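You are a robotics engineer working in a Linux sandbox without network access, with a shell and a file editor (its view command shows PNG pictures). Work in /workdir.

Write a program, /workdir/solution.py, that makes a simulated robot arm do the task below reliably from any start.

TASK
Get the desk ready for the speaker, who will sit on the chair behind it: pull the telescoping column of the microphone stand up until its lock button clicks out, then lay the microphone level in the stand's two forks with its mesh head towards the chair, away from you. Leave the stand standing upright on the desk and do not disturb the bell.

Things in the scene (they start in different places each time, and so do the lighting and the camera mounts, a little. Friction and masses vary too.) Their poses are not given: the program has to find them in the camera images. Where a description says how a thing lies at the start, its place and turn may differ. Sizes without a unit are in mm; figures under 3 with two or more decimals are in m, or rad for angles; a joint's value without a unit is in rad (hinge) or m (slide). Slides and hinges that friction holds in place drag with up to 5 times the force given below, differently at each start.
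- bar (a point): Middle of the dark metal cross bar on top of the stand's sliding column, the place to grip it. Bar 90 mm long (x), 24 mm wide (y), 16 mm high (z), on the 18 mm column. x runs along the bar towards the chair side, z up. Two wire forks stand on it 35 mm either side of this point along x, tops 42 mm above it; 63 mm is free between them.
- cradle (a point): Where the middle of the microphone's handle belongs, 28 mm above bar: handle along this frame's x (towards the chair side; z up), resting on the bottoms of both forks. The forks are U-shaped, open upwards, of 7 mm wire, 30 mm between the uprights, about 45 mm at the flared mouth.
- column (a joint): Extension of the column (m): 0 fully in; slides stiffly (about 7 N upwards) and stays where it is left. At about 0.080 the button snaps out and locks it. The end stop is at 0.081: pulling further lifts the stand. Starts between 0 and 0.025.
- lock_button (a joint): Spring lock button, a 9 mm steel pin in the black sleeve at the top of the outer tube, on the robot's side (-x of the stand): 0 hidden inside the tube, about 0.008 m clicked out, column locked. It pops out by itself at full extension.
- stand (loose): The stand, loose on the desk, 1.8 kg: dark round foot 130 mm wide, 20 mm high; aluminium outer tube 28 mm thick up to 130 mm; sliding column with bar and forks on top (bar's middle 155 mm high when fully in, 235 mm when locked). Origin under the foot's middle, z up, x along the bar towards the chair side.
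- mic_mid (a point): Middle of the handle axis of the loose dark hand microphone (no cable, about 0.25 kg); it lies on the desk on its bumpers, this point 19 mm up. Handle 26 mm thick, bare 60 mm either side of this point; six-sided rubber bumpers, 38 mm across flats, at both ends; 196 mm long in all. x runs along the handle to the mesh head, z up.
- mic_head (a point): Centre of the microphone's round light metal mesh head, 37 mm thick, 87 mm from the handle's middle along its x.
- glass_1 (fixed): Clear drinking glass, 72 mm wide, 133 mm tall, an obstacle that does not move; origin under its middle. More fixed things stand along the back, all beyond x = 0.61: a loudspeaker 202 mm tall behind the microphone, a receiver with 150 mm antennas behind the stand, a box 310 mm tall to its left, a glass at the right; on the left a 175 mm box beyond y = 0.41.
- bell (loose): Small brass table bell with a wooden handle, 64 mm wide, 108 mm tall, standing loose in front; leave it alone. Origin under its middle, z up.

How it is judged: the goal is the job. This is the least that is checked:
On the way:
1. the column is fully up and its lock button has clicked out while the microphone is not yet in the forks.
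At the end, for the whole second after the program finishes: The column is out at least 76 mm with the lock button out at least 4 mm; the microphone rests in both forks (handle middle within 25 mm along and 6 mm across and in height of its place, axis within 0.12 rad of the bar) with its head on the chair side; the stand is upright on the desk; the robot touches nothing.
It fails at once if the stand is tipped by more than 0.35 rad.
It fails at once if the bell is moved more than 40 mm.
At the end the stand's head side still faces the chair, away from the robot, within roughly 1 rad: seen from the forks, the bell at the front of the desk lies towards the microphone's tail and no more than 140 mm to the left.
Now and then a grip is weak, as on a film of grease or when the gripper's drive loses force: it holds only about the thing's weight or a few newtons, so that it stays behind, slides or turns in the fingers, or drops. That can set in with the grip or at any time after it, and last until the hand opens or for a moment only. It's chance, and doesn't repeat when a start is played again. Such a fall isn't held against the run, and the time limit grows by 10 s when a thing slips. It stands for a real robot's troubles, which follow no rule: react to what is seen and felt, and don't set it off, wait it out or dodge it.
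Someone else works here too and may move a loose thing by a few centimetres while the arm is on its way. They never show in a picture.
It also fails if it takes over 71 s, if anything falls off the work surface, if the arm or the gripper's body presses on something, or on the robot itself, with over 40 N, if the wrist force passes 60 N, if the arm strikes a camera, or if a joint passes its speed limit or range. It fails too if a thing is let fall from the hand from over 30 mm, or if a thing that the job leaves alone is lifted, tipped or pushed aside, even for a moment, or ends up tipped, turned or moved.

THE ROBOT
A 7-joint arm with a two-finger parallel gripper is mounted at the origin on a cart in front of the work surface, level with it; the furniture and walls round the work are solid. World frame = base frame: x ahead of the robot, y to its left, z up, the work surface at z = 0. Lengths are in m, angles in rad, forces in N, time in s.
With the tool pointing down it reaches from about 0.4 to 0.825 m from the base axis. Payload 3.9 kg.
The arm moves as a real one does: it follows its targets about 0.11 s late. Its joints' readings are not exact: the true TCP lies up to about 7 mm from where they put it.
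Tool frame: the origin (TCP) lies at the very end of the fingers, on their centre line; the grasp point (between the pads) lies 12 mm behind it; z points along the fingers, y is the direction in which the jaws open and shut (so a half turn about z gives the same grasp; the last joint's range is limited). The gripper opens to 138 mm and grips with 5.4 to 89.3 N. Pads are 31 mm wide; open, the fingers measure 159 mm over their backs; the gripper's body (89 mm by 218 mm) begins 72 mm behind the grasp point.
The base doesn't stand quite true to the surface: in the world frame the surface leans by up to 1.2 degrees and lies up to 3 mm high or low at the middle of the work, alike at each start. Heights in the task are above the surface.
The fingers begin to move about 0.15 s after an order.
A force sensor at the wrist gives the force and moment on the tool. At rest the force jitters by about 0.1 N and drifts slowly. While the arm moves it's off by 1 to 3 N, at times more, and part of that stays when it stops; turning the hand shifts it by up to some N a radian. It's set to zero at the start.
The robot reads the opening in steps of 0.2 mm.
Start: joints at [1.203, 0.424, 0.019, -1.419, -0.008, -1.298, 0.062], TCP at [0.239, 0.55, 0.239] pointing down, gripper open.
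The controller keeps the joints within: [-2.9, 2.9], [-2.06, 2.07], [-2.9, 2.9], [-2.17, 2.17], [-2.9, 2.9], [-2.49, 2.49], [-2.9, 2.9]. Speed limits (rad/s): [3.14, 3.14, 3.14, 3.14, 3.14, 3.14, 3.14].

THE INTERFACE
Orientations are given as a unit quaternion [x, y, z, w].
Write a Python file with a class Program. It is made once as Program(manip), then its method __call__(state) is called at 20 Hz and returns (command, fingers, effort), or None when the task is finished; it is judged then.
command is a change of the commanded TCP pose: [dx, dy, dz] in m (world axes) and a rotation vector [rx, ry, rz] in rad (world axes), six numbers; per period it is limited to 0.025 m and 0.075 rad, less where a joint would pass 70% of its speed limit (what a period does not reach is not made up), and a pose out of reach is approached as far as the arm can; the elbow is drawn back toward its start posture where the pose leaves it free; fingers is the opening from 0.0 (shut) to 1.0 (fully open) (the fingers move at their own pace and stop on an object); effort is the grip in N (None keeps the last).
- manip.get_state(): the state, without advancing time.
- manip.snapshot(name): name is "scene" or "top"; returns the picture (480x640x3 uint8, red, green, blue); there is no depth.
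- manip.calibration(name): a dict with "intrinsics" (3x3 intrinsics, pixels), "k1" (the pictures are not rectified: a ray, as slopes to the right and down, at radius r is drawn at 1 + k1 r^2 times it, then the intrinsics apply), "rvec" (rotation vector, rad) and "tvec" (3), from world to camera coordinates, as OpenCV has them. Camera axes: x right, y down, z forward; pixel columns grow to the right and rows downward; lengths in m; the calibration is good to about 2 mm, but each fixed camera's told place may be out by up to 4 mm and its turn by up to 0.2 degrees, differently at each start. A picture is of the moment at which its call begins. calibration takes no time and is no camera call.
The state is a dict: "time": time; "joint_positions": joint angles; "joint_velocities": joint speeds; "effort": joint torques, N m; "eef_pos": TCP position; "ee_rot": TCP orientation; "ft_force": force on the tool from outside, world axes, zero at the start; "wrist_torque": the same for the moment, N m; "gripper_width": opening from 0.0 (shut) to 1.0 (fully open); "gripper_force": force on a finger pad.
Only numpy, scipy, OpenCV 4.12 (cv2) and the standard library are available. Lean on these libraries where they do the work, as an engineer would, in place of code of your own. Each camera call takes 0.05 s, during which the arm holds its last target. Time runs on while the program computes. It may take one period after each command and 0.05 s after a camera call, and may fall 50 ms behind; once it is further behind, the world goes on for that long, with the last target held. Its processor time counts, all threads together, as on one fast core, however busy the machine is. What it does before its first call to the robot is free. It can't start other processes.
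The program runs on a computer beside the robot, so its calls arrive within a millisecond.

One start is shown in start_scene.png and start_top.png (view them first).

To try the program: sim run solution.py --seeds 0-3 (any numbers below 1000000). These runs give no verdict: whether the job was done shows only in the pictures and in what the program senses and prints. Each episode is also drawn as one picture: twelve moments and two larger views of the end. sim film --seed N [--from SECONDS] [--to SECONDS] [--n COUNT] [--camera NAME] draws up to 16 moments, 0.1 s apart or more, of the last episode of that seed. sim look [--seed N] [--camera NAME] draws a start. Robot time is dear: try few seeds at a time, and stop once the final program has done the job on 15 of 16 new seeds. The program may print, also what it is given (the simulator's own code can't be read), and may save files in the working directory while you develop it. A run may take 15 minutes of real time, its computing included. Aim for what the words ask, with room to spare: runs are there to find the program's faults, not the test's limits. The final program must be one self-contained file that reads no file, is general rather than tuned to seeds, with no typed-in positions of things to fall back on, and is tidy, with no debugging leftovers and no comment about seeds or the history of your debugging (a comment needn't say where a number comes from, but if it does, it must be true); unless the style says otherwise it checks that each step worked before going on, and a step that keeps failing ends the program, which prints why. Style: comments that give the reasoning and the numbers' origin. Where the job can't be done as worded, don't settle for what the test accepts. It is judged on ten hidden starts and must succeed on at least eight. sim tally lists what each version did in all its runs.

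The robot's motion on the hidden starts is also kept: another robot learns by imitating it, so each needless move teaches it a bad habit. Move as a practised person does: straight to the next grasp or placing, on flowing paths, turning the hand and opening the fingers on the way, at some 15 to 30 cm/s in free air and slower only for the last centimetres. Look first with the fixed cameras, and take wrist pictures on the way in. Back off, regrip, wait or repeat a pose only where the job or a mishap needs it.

View /workdir/start_scene.png

View /workdir/start_top.png

```bash
cd /workdir; ls -la; sim --help; sim run --help; sim look --help; sim film --help; nproc; python3 -c "import cv2,scipy,numpy;print(cv2.__version__,scipy.__version__,numpy.__version__)"; pip list 2>/dev/null
```

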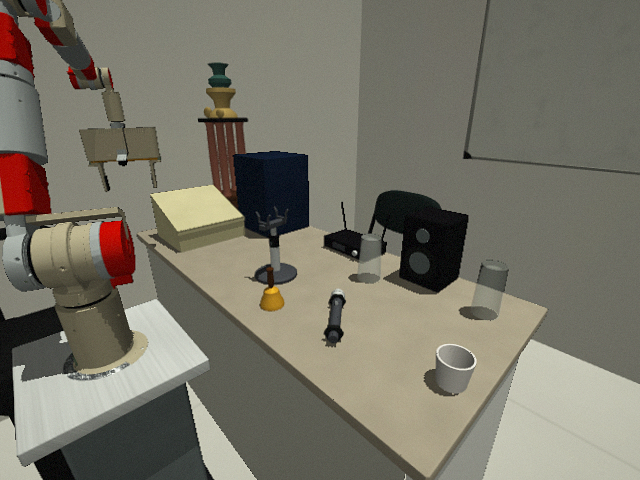

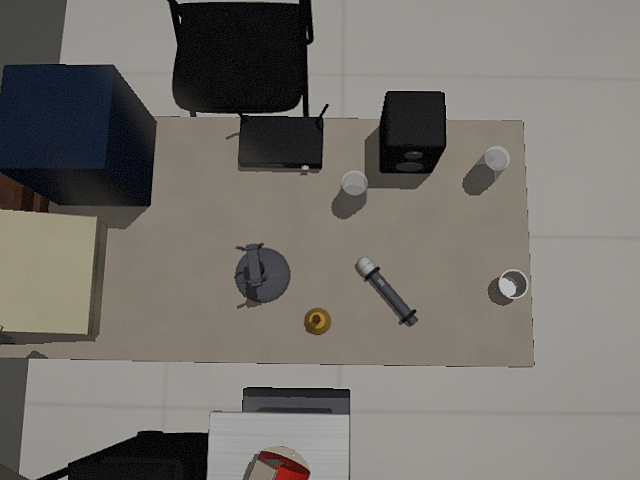

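```text
total 960
drwxr-xr-x  3 agent agent   4096 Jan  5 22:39 .
drwxr-xr-x 23 root  root    4096 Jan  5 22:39 ..
drwxr-xr-x  2 agent agent   4096 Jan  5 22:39 pics
-rw-r--r--  1 agent agent 506354 Jan  1  1970 start_scene.png
-rw-r--r--  1 agent agent 459508 Jan  1  1970 start_top.png
usage: sim [-h] {run,look,film,tally} ...

positional arguments:
  {run,look,film,tally}

options:
  -h, --help            show this help message and exit
usage: sim run [-h] [--seeds SEEDS] [--film] program

positional arguments:
  program

options:
  -h, --help     show this help message and exit
  --seeds SEEDS
  --film
usage: sim look [-h] [--seed SEED] [--camera CAMERA]

options:
  -h, --help       show this help message and exit
  --seed SEED
  --camera CAMERA
usage: sim film [-h] [--seed SEED] [--from START] [--to STOP] [--n N]
                [--camera CAMERA]

options:
  -h, --help       show this help message and exit
  --seed SEED
  --from START
  --to STOP
  --n N
  --camera CAMERA
4
4.12.0 1.16.1 2.3.5
```

```bash
cd /workdir; sim look --seed 1; sim look --seed 2 --camera top; ls pics; mkdir -p data; cat > grab.py <<'E'
import numpy as np, cv2, pickle, time, os, glob
class Program:
    def __init__(s, m):
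        s.m=m
        d={'state':m.get_state()}
        for n in ('top','scene'):
            d[n]=m.snapshot(n); d[n+'_cal']=m.calibration(n); d[n+'2']=m.snapshot(n)
        print(d['state'],d['top_cal'],d['scene_cal'])
        k=int(abs(d['top_cal']['tvec'][0])*1e7)
        print('key',k)
        pickle.dump(d,open(f'/workdir/data/s_{k}.pkl','wb'))
    def __call__(s,st): return None
E
time sim run grab.py --seeds 0-3; ls data pics; sim tally
```

```text
picture: /workdir/pics/look_1.png
picture: /workdir/pics/look_2.png
look_1.png
look_2.png
seed 0: ran (1.5 s)
  peaks (forces smoothed over 0.04 s; joint_speed as a share of its limit): {'wrist_N': 0.68, 'joint_speed': 0.01}
  printed:
    {'time': 0.0, 'joint_positions': array([ 1.1979676 ,  0.4337969 ,  0.02597587, -1.42046854, -0.00355268,
           -1.29471465,  0.0660187 ]), 'joint_velocities': array([-0.00018294, -0.00939393, -0.0008997 ,  0.01333376, -0.00161026,
            0.0073228 ,  0.00026989]), 'effort': array([  0.13974865, -28.33774836,  -1.48562072,  20.26280049,
            -0.79873166,  -0.16880342,   0.06901673]), 'eef_pos': array([0.23722839, 0.55207633, 0.2320277 ]), 'ee_rot': array([ 8.37398035e-01,  5.46568667e-01, -5.15227297e-03, -8.23566488e-04]), 'ft_force': array([0., 0., 0.]), 'wrist_torque': array([-0.00257037, -0.00166261, -0.00386624]), 'gripper_force': 0.0, 'gripper_width': 0.999200465183893} {'intrinsics': array([[618.68482867,   0.        , 328.01764479],
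           [  0.        , 618.68482867, 237.95491393],
           [  0.        ,   0.        ,   1.        ]]), 'k1': -0.050685581277834575, 'rvec': array([ 2.13135111, -2.12129063,  0.20821112]), 'tvec': array([-0.09716561,  0.54634453,  1.35308571])} {'intrinsics': array([[318.49075719,   0.        , 321.68194177],
           [  0.        , 318.49075719, 243.20722352],
           [  0.        ,   0.        ,   1.        ]]), 'k1': -0.02058853390101489, 'rvec': array([ 1.79948223, -0.72586925,  0.48393134]), 'tvec': array([-0.45090405,  0.22591608,  0.64445528])}
    key 971656
seed 1: ran (1.5 s)
  peaks (forces smoothed over 0.04 s; joint_speed as a share of its limit): {'wrist_N': 0.68, 'joint_speed': 0.01}
  printed:
    {'time': 0.0, 'joint_positions': array([ 1.19796988,  0.43379899,  0.02597269, -1.42047081, -0.00355204,
           -1.29470861,  0.06601419]), 'joint_velocities': array([-1.78546868e-05, -8.97468322e-03,  1.25411979e-03,  1.43103809e-02,
           -1.46855130e-03,  6.46589009e-03,  5.93317516e-04]), 'effort': array([  0.14821686, -28.27473688,  -1.4553288 ,  20.33780863,
            -0.74260182,  -0.14460259,   0.06803014]), 'eef_pos': array([0.2372288 , 0.55207704, 0.23202564]), 'ee_rot': array([ 8.37397025e-01,  5.46570221e-01, -5.15141603e-03, -8.23806740e-04]), 'ft_force': array([0., 0., 0.]), 'wrist_torque': array([ 0.00381524, -0.0087291 ,  0.00258259]), 'gripper_force': 0.0, 'gripper_width': 0.999200465183893} {'intrinsics': array([[618.68482867,   0.        , 328.01764479],
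           [  0.        , 618.68482867, 237.95491393],
           [  0.        ,   0.        ,   1.        ]]), 'k1': -0.050685581277834575, 'rvec': array([ 2.12199307, -2.16130898,  0.18782648]), 'tvec': array([-0.10535883,  0.51691015,  1.36226677])} {'intrinsics': array([[318.49075719,   0.        , 321.68194177],
           [  0.        , 318.49075719, 243.20722352],
           [  0.        ,   0.        ,   1.        ]]), 'k1': -0.02058853390101489, 'rvec': array([ 1.81164975, -0.71363685,  0.50917538]), 'tvec': array([-0.46218188,  0.2250294 ,  0.61960792])}
    key 1053588
seed 2: ran (1.5 s)
  peaks (forces smoothed over 0.04 s; joint_speed as a share of its limit): {'wrist_N': 0.68, 'joint_speed': 0.01}
  printed:
    {'time': 0.0, 'joint_positions': array([ 1.19797295,  0.43379907,  0.02597416, -1.42046875, -0.00355452,
           -1.29470678,  0.06601571]), 'joint_velocities': array([ 0.0016497 , -0.00852426,  0.00071178,  0.01251075, -0.00160791,
            0.00588987,  0.00024435]), 'effort': array([ 1.38611902e-01, -2.83325743e+01, -1.54950446e+00,  2.02621132e+01,
           -7.81468989e-01, -1.64526915e-01,  8.59830505e-04]), 'eef_pos': array([0.23722772, 0.55207938, 0.23202642]), 'ee_rot': array([ 8.37396064e-01,  5.46571712e-01, -5.14935709e-03, -8.24233787e-04]), 'ft_force': array([0., 0., 0.]), 'wrist_torque': array([ 0.00096086,  0.00501285, -0.00273019]), 'gripper_force': 0.0, 'gripper_width': 0.999200465183893} {'intrinsics': array([[618.68482867,   0.        , 328.01764479],
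           [  0.        , 618.68482867, 237.95491393],
           [  0.        ,   0.        ,   1.        ]]), 'k1': -0.050685581277834575, 'rvec': array([ 2.09528204, -2.15670568,  0.19463146]), 'tvec': array([-0.09157225,  0.53321286,  1.38225513])} {'intrinsics': array([[318.49075719,   0.        , 321.68194177],
           [  0.        , 318.49075719, 243.20722352],
           [  0.        ,   0.        ,   1.        ]]), 'k1': -0.02058853390101489, 'rvec': array([ 1.82481925, -0.70865248,  0.51081279]), 'tvec': array([-0.46246982,  0.21100908,  0.65043097])}
    key 915722
seed 3: ran (1.5 s)
  peaks (forces smoothed over 0.04 s; joint_speed as a share of its limit): {'wrist_N': 0.68, 'joint_speed': 0.01}
  printed:
    {'time': 0.0, 'joint_positions': array([ 1.19797073,  0.43379866,  0.02597188, -1.42046901, -0.00354897,
           -1.29470981,  0.06601643]), 'joint_velocities': array([ 1.06042786e-03, -8.30145797e-03, -1.87540152e-04,  1.27735965e-02,
           -2.15484618e-03,  4.92209378e-03,  9.71350746e-05]), 'effort': array([  0.20258499, -28.3056662 ,  -1.51660686,  20.20456776,
            -0.78310717,  -0.12795346,   0.0811809 ]), 'eef_pos': array([0.23722789, 0.55207772, 0.23202645]), 'ee_rot': array([ 8.37397835e-01,  5.46568974e-01, -5.15183109e-03, -8.25115574e-04]), 'ft_force': array([0., 0., 0.]), 'wrist_torque': array([-0.00253921, -0.00352996, -0.00539793]), 'gripper_force': 0.0, 'gripper_width': 0.999200465183893} {'intrinsics': array([[618.68482867,   0.        , 328.01764479],
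           [  0.        , 618.68482867, 237.95491393],
           [  0.        ,   0.        ,   1.        ]]), 'k1': -0.050685581277834575, 'rvec': array([ 2.11939228, -2.14595271,  0.18248552]), 'tvec': array([-0.09872993,  0.52969279,  1.38147576])} {'intrinsics': array([[318.49075719,   0.        , 321.68194177],
           [  0.        , 318.49075719, 243.20722352],
           [  0.        ,   0.        ,   1.        ]]), 'k1': -0.02058853390101489, 'rvec': array([ 1.8284662 , -0.66400613,  0.51323654]), 'tvec': array([-0.45408035,  0.21461458,  0.64539923])}
    key 987299
4 run
data:
s_1053588.pkl
s_915722.pkl
s_971656.pkl
s_987299.pkl

pics:
look_1.png
look_2.png
version 1, grab.py: 4 runs, on seeds 0-3; peak wrist force 1 N, highest fall 0 mm, largest shift of a thing to be left alone 0 mm
The program as it stands hasn't run.

real	0m3.841s
user	0m0.023s
sys	0m0.004s
```

```bash
cd /workdir; sed -i 's/^        print(d.*$//' grab.py; sim run grab.py --seeds 4-11 | grep -E "seed|key" > keys.txt; python3 - <<'E'
import re,os,pickle,cv2,numpy as np
ks=[971656,1053588,915722,987299]+[int(x) for x in re.findall(r'key (\d+)',open('keys.txt').read())]
for i,k in enumerate(ks): os.rename(f'data/s_{k}.pkl',f'data/seed{i}.pkl')
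D=[pickle.load(open(f'data/seed{i}.pkl','rb')) for i in range(12)]
for n in ('top','scene'):
    ims=[d[n][60:400,100:600] if n=='top' else d[n][130:420,140:560] for d in D]
    cv2.imwrite(f'pics/all_{n}.png',np.vstack([np.hstack(ims[i*3:i*3+3]) for i in range(4)])[...,::-1])
for d in D[:4]:
  for n in ('top','scene'):
    c=d[n+'_cal'];R=cv2.Rodrigues(c['rvec'])[0];print(n,-R.T@c['tvec'])
E
```

View /workdir/pics/all_top.png

View /workdir/pics/all_scene.png

```text
top [ 0.2845836  -0.0846733   1.43199758]
scene [-0.0272582  -0.70312443  0.41778963]
top [ 0.2868484  -0.09613438  1.42917582]
scene [-0.01197637 -0.68529896  0.42235791]
top [ 0.27122722 -0.1025581   1.45576382]
scene [-0.0313378  -0.70497851  0.42835365]
top [ 0.28673452 -0.10313379  1.45118712]
scene [-0.02245719 -0.69373175  0.43245864]
```

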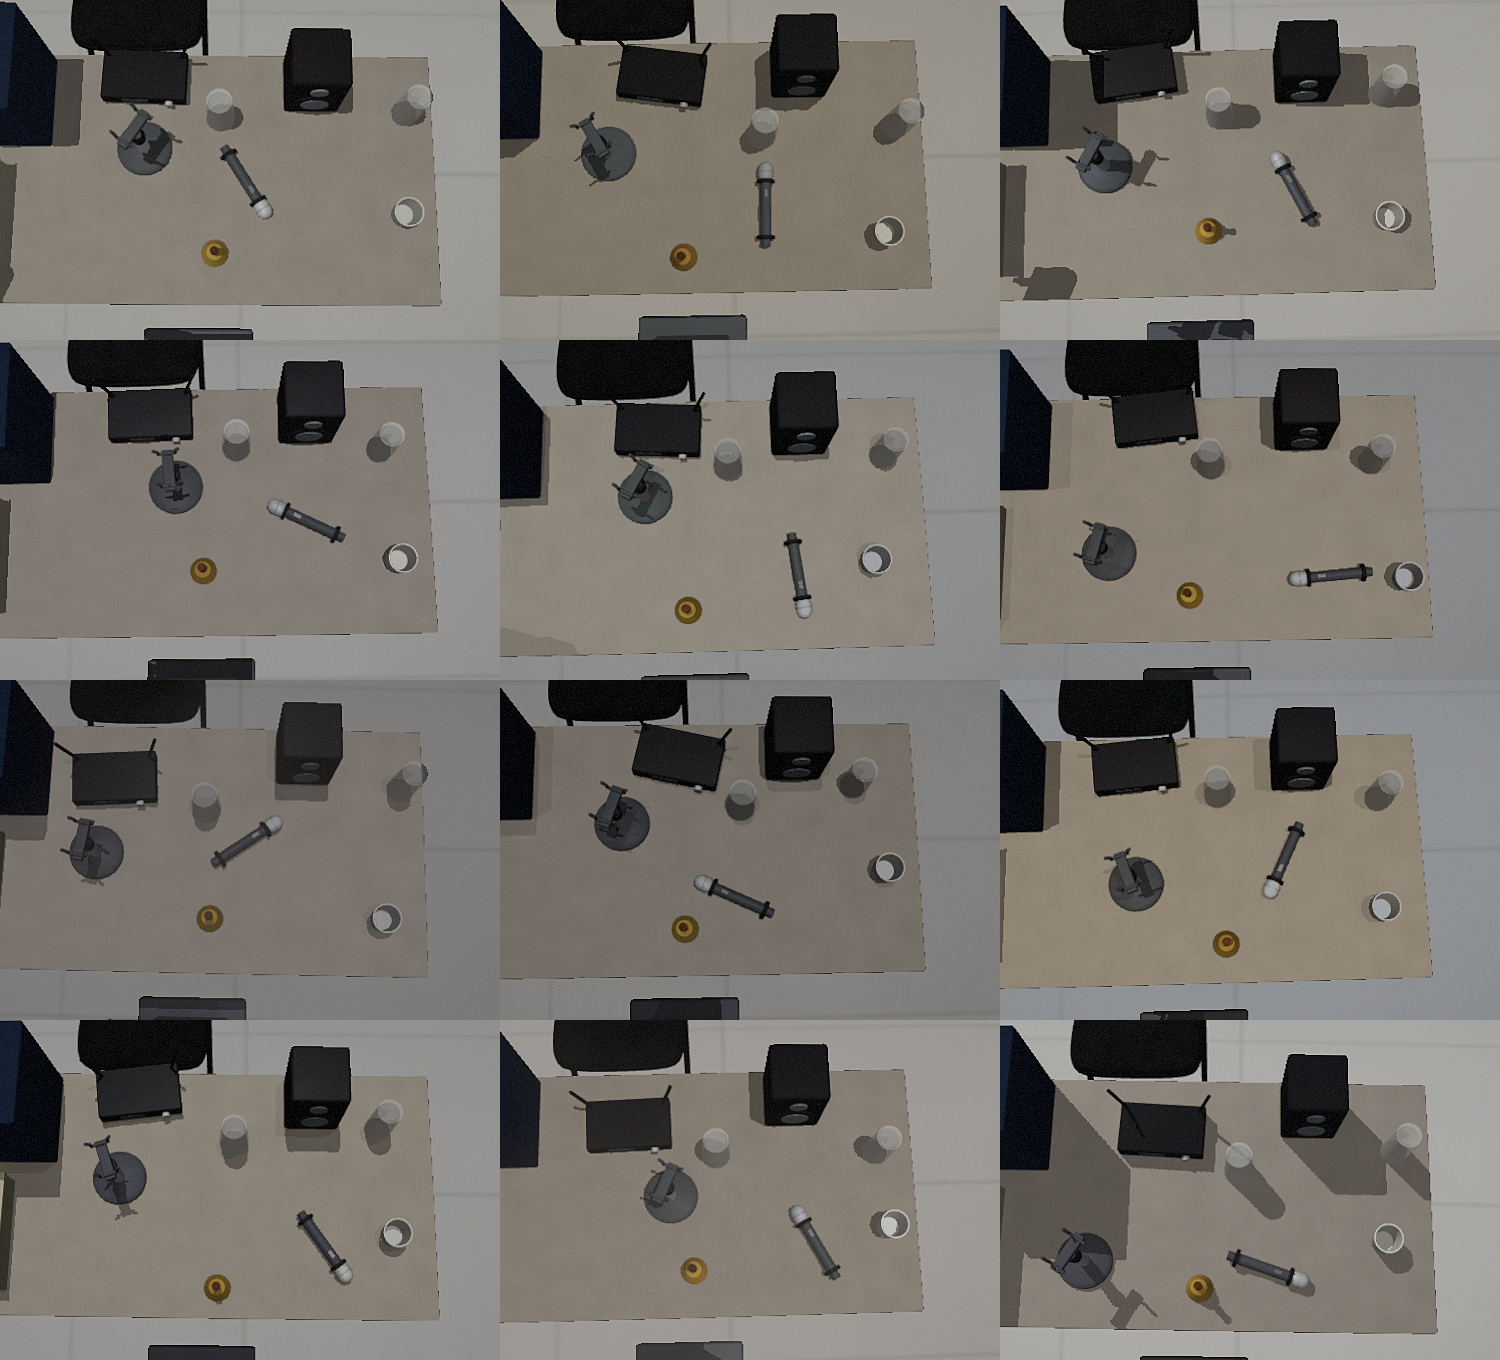

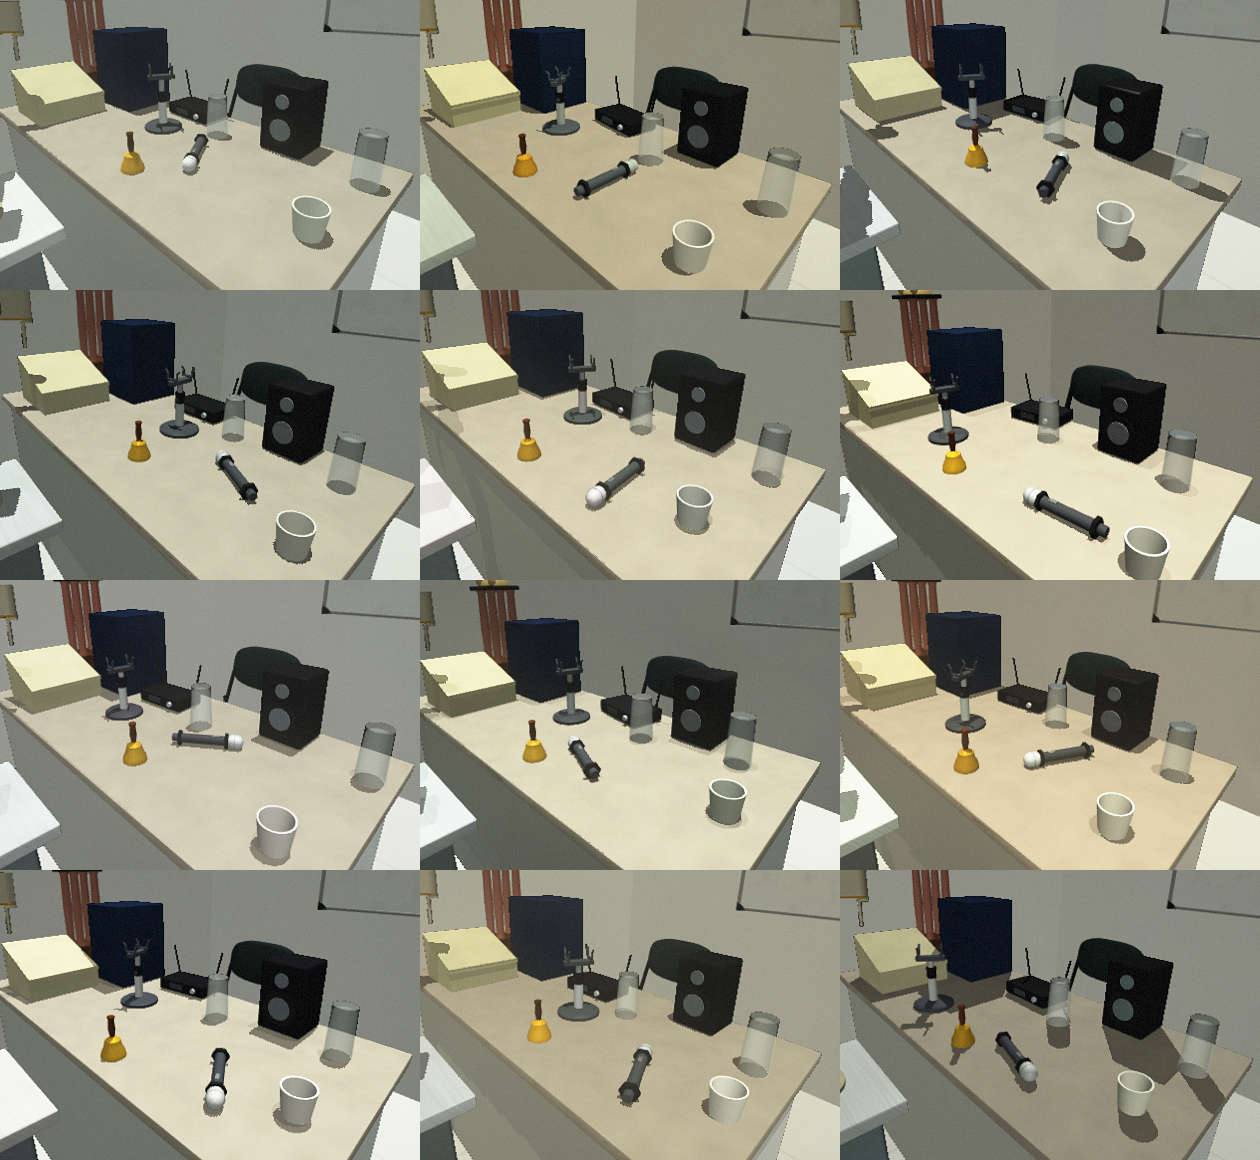

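```bash
cd /workdir; cat > zoom.py <<'E'
import pickle,cv2,numpy as np
D=[pickle.load(open(f'data/seed{i}.pkl','rb')) for i in range(12)]
def crop(im,u,v,r=50,s=4): return cv2.resize(im[v-r:v+r,u-r:u+r],None,fx=s,fy=s,interpolation=cv2.INTER_CUBIC)
g=lambda im:(255*(im/255.)**0.7).astype(np.uint8)
rows=[]
rows.append([crop(D[0]['top'],240,200),crop(D[1]['top'],205,210),crop(D[5]['top'],205,270),crop(D[11]['top'],185,300)])
rows.append([crop(D[0]['scene'],302,230),crop(D[1]['scene'],282,230),crop(D[5]['scene'],247,250),crop(D[11]['scene'],232,240)])
rows.append([crop(D[0]['top'],347,242),crop(D[1]['top'],365,265),crop(D[5]['top'],430,295),crop(D[11]['top'],368,308)])
rows.append([crop(D[0]['scene'],335,283),crop(D[1]['scene'],325,308),crop(D[5]['scene'],366,352),crop(D[11]['scene'],316,315)])
cv2.imwrite('pics/z.png',g(np.vstack([np.hstack(r) for r in rows]))[...,::-1])
E
python3 zoom.py
```

View /workdir/pics/z.png

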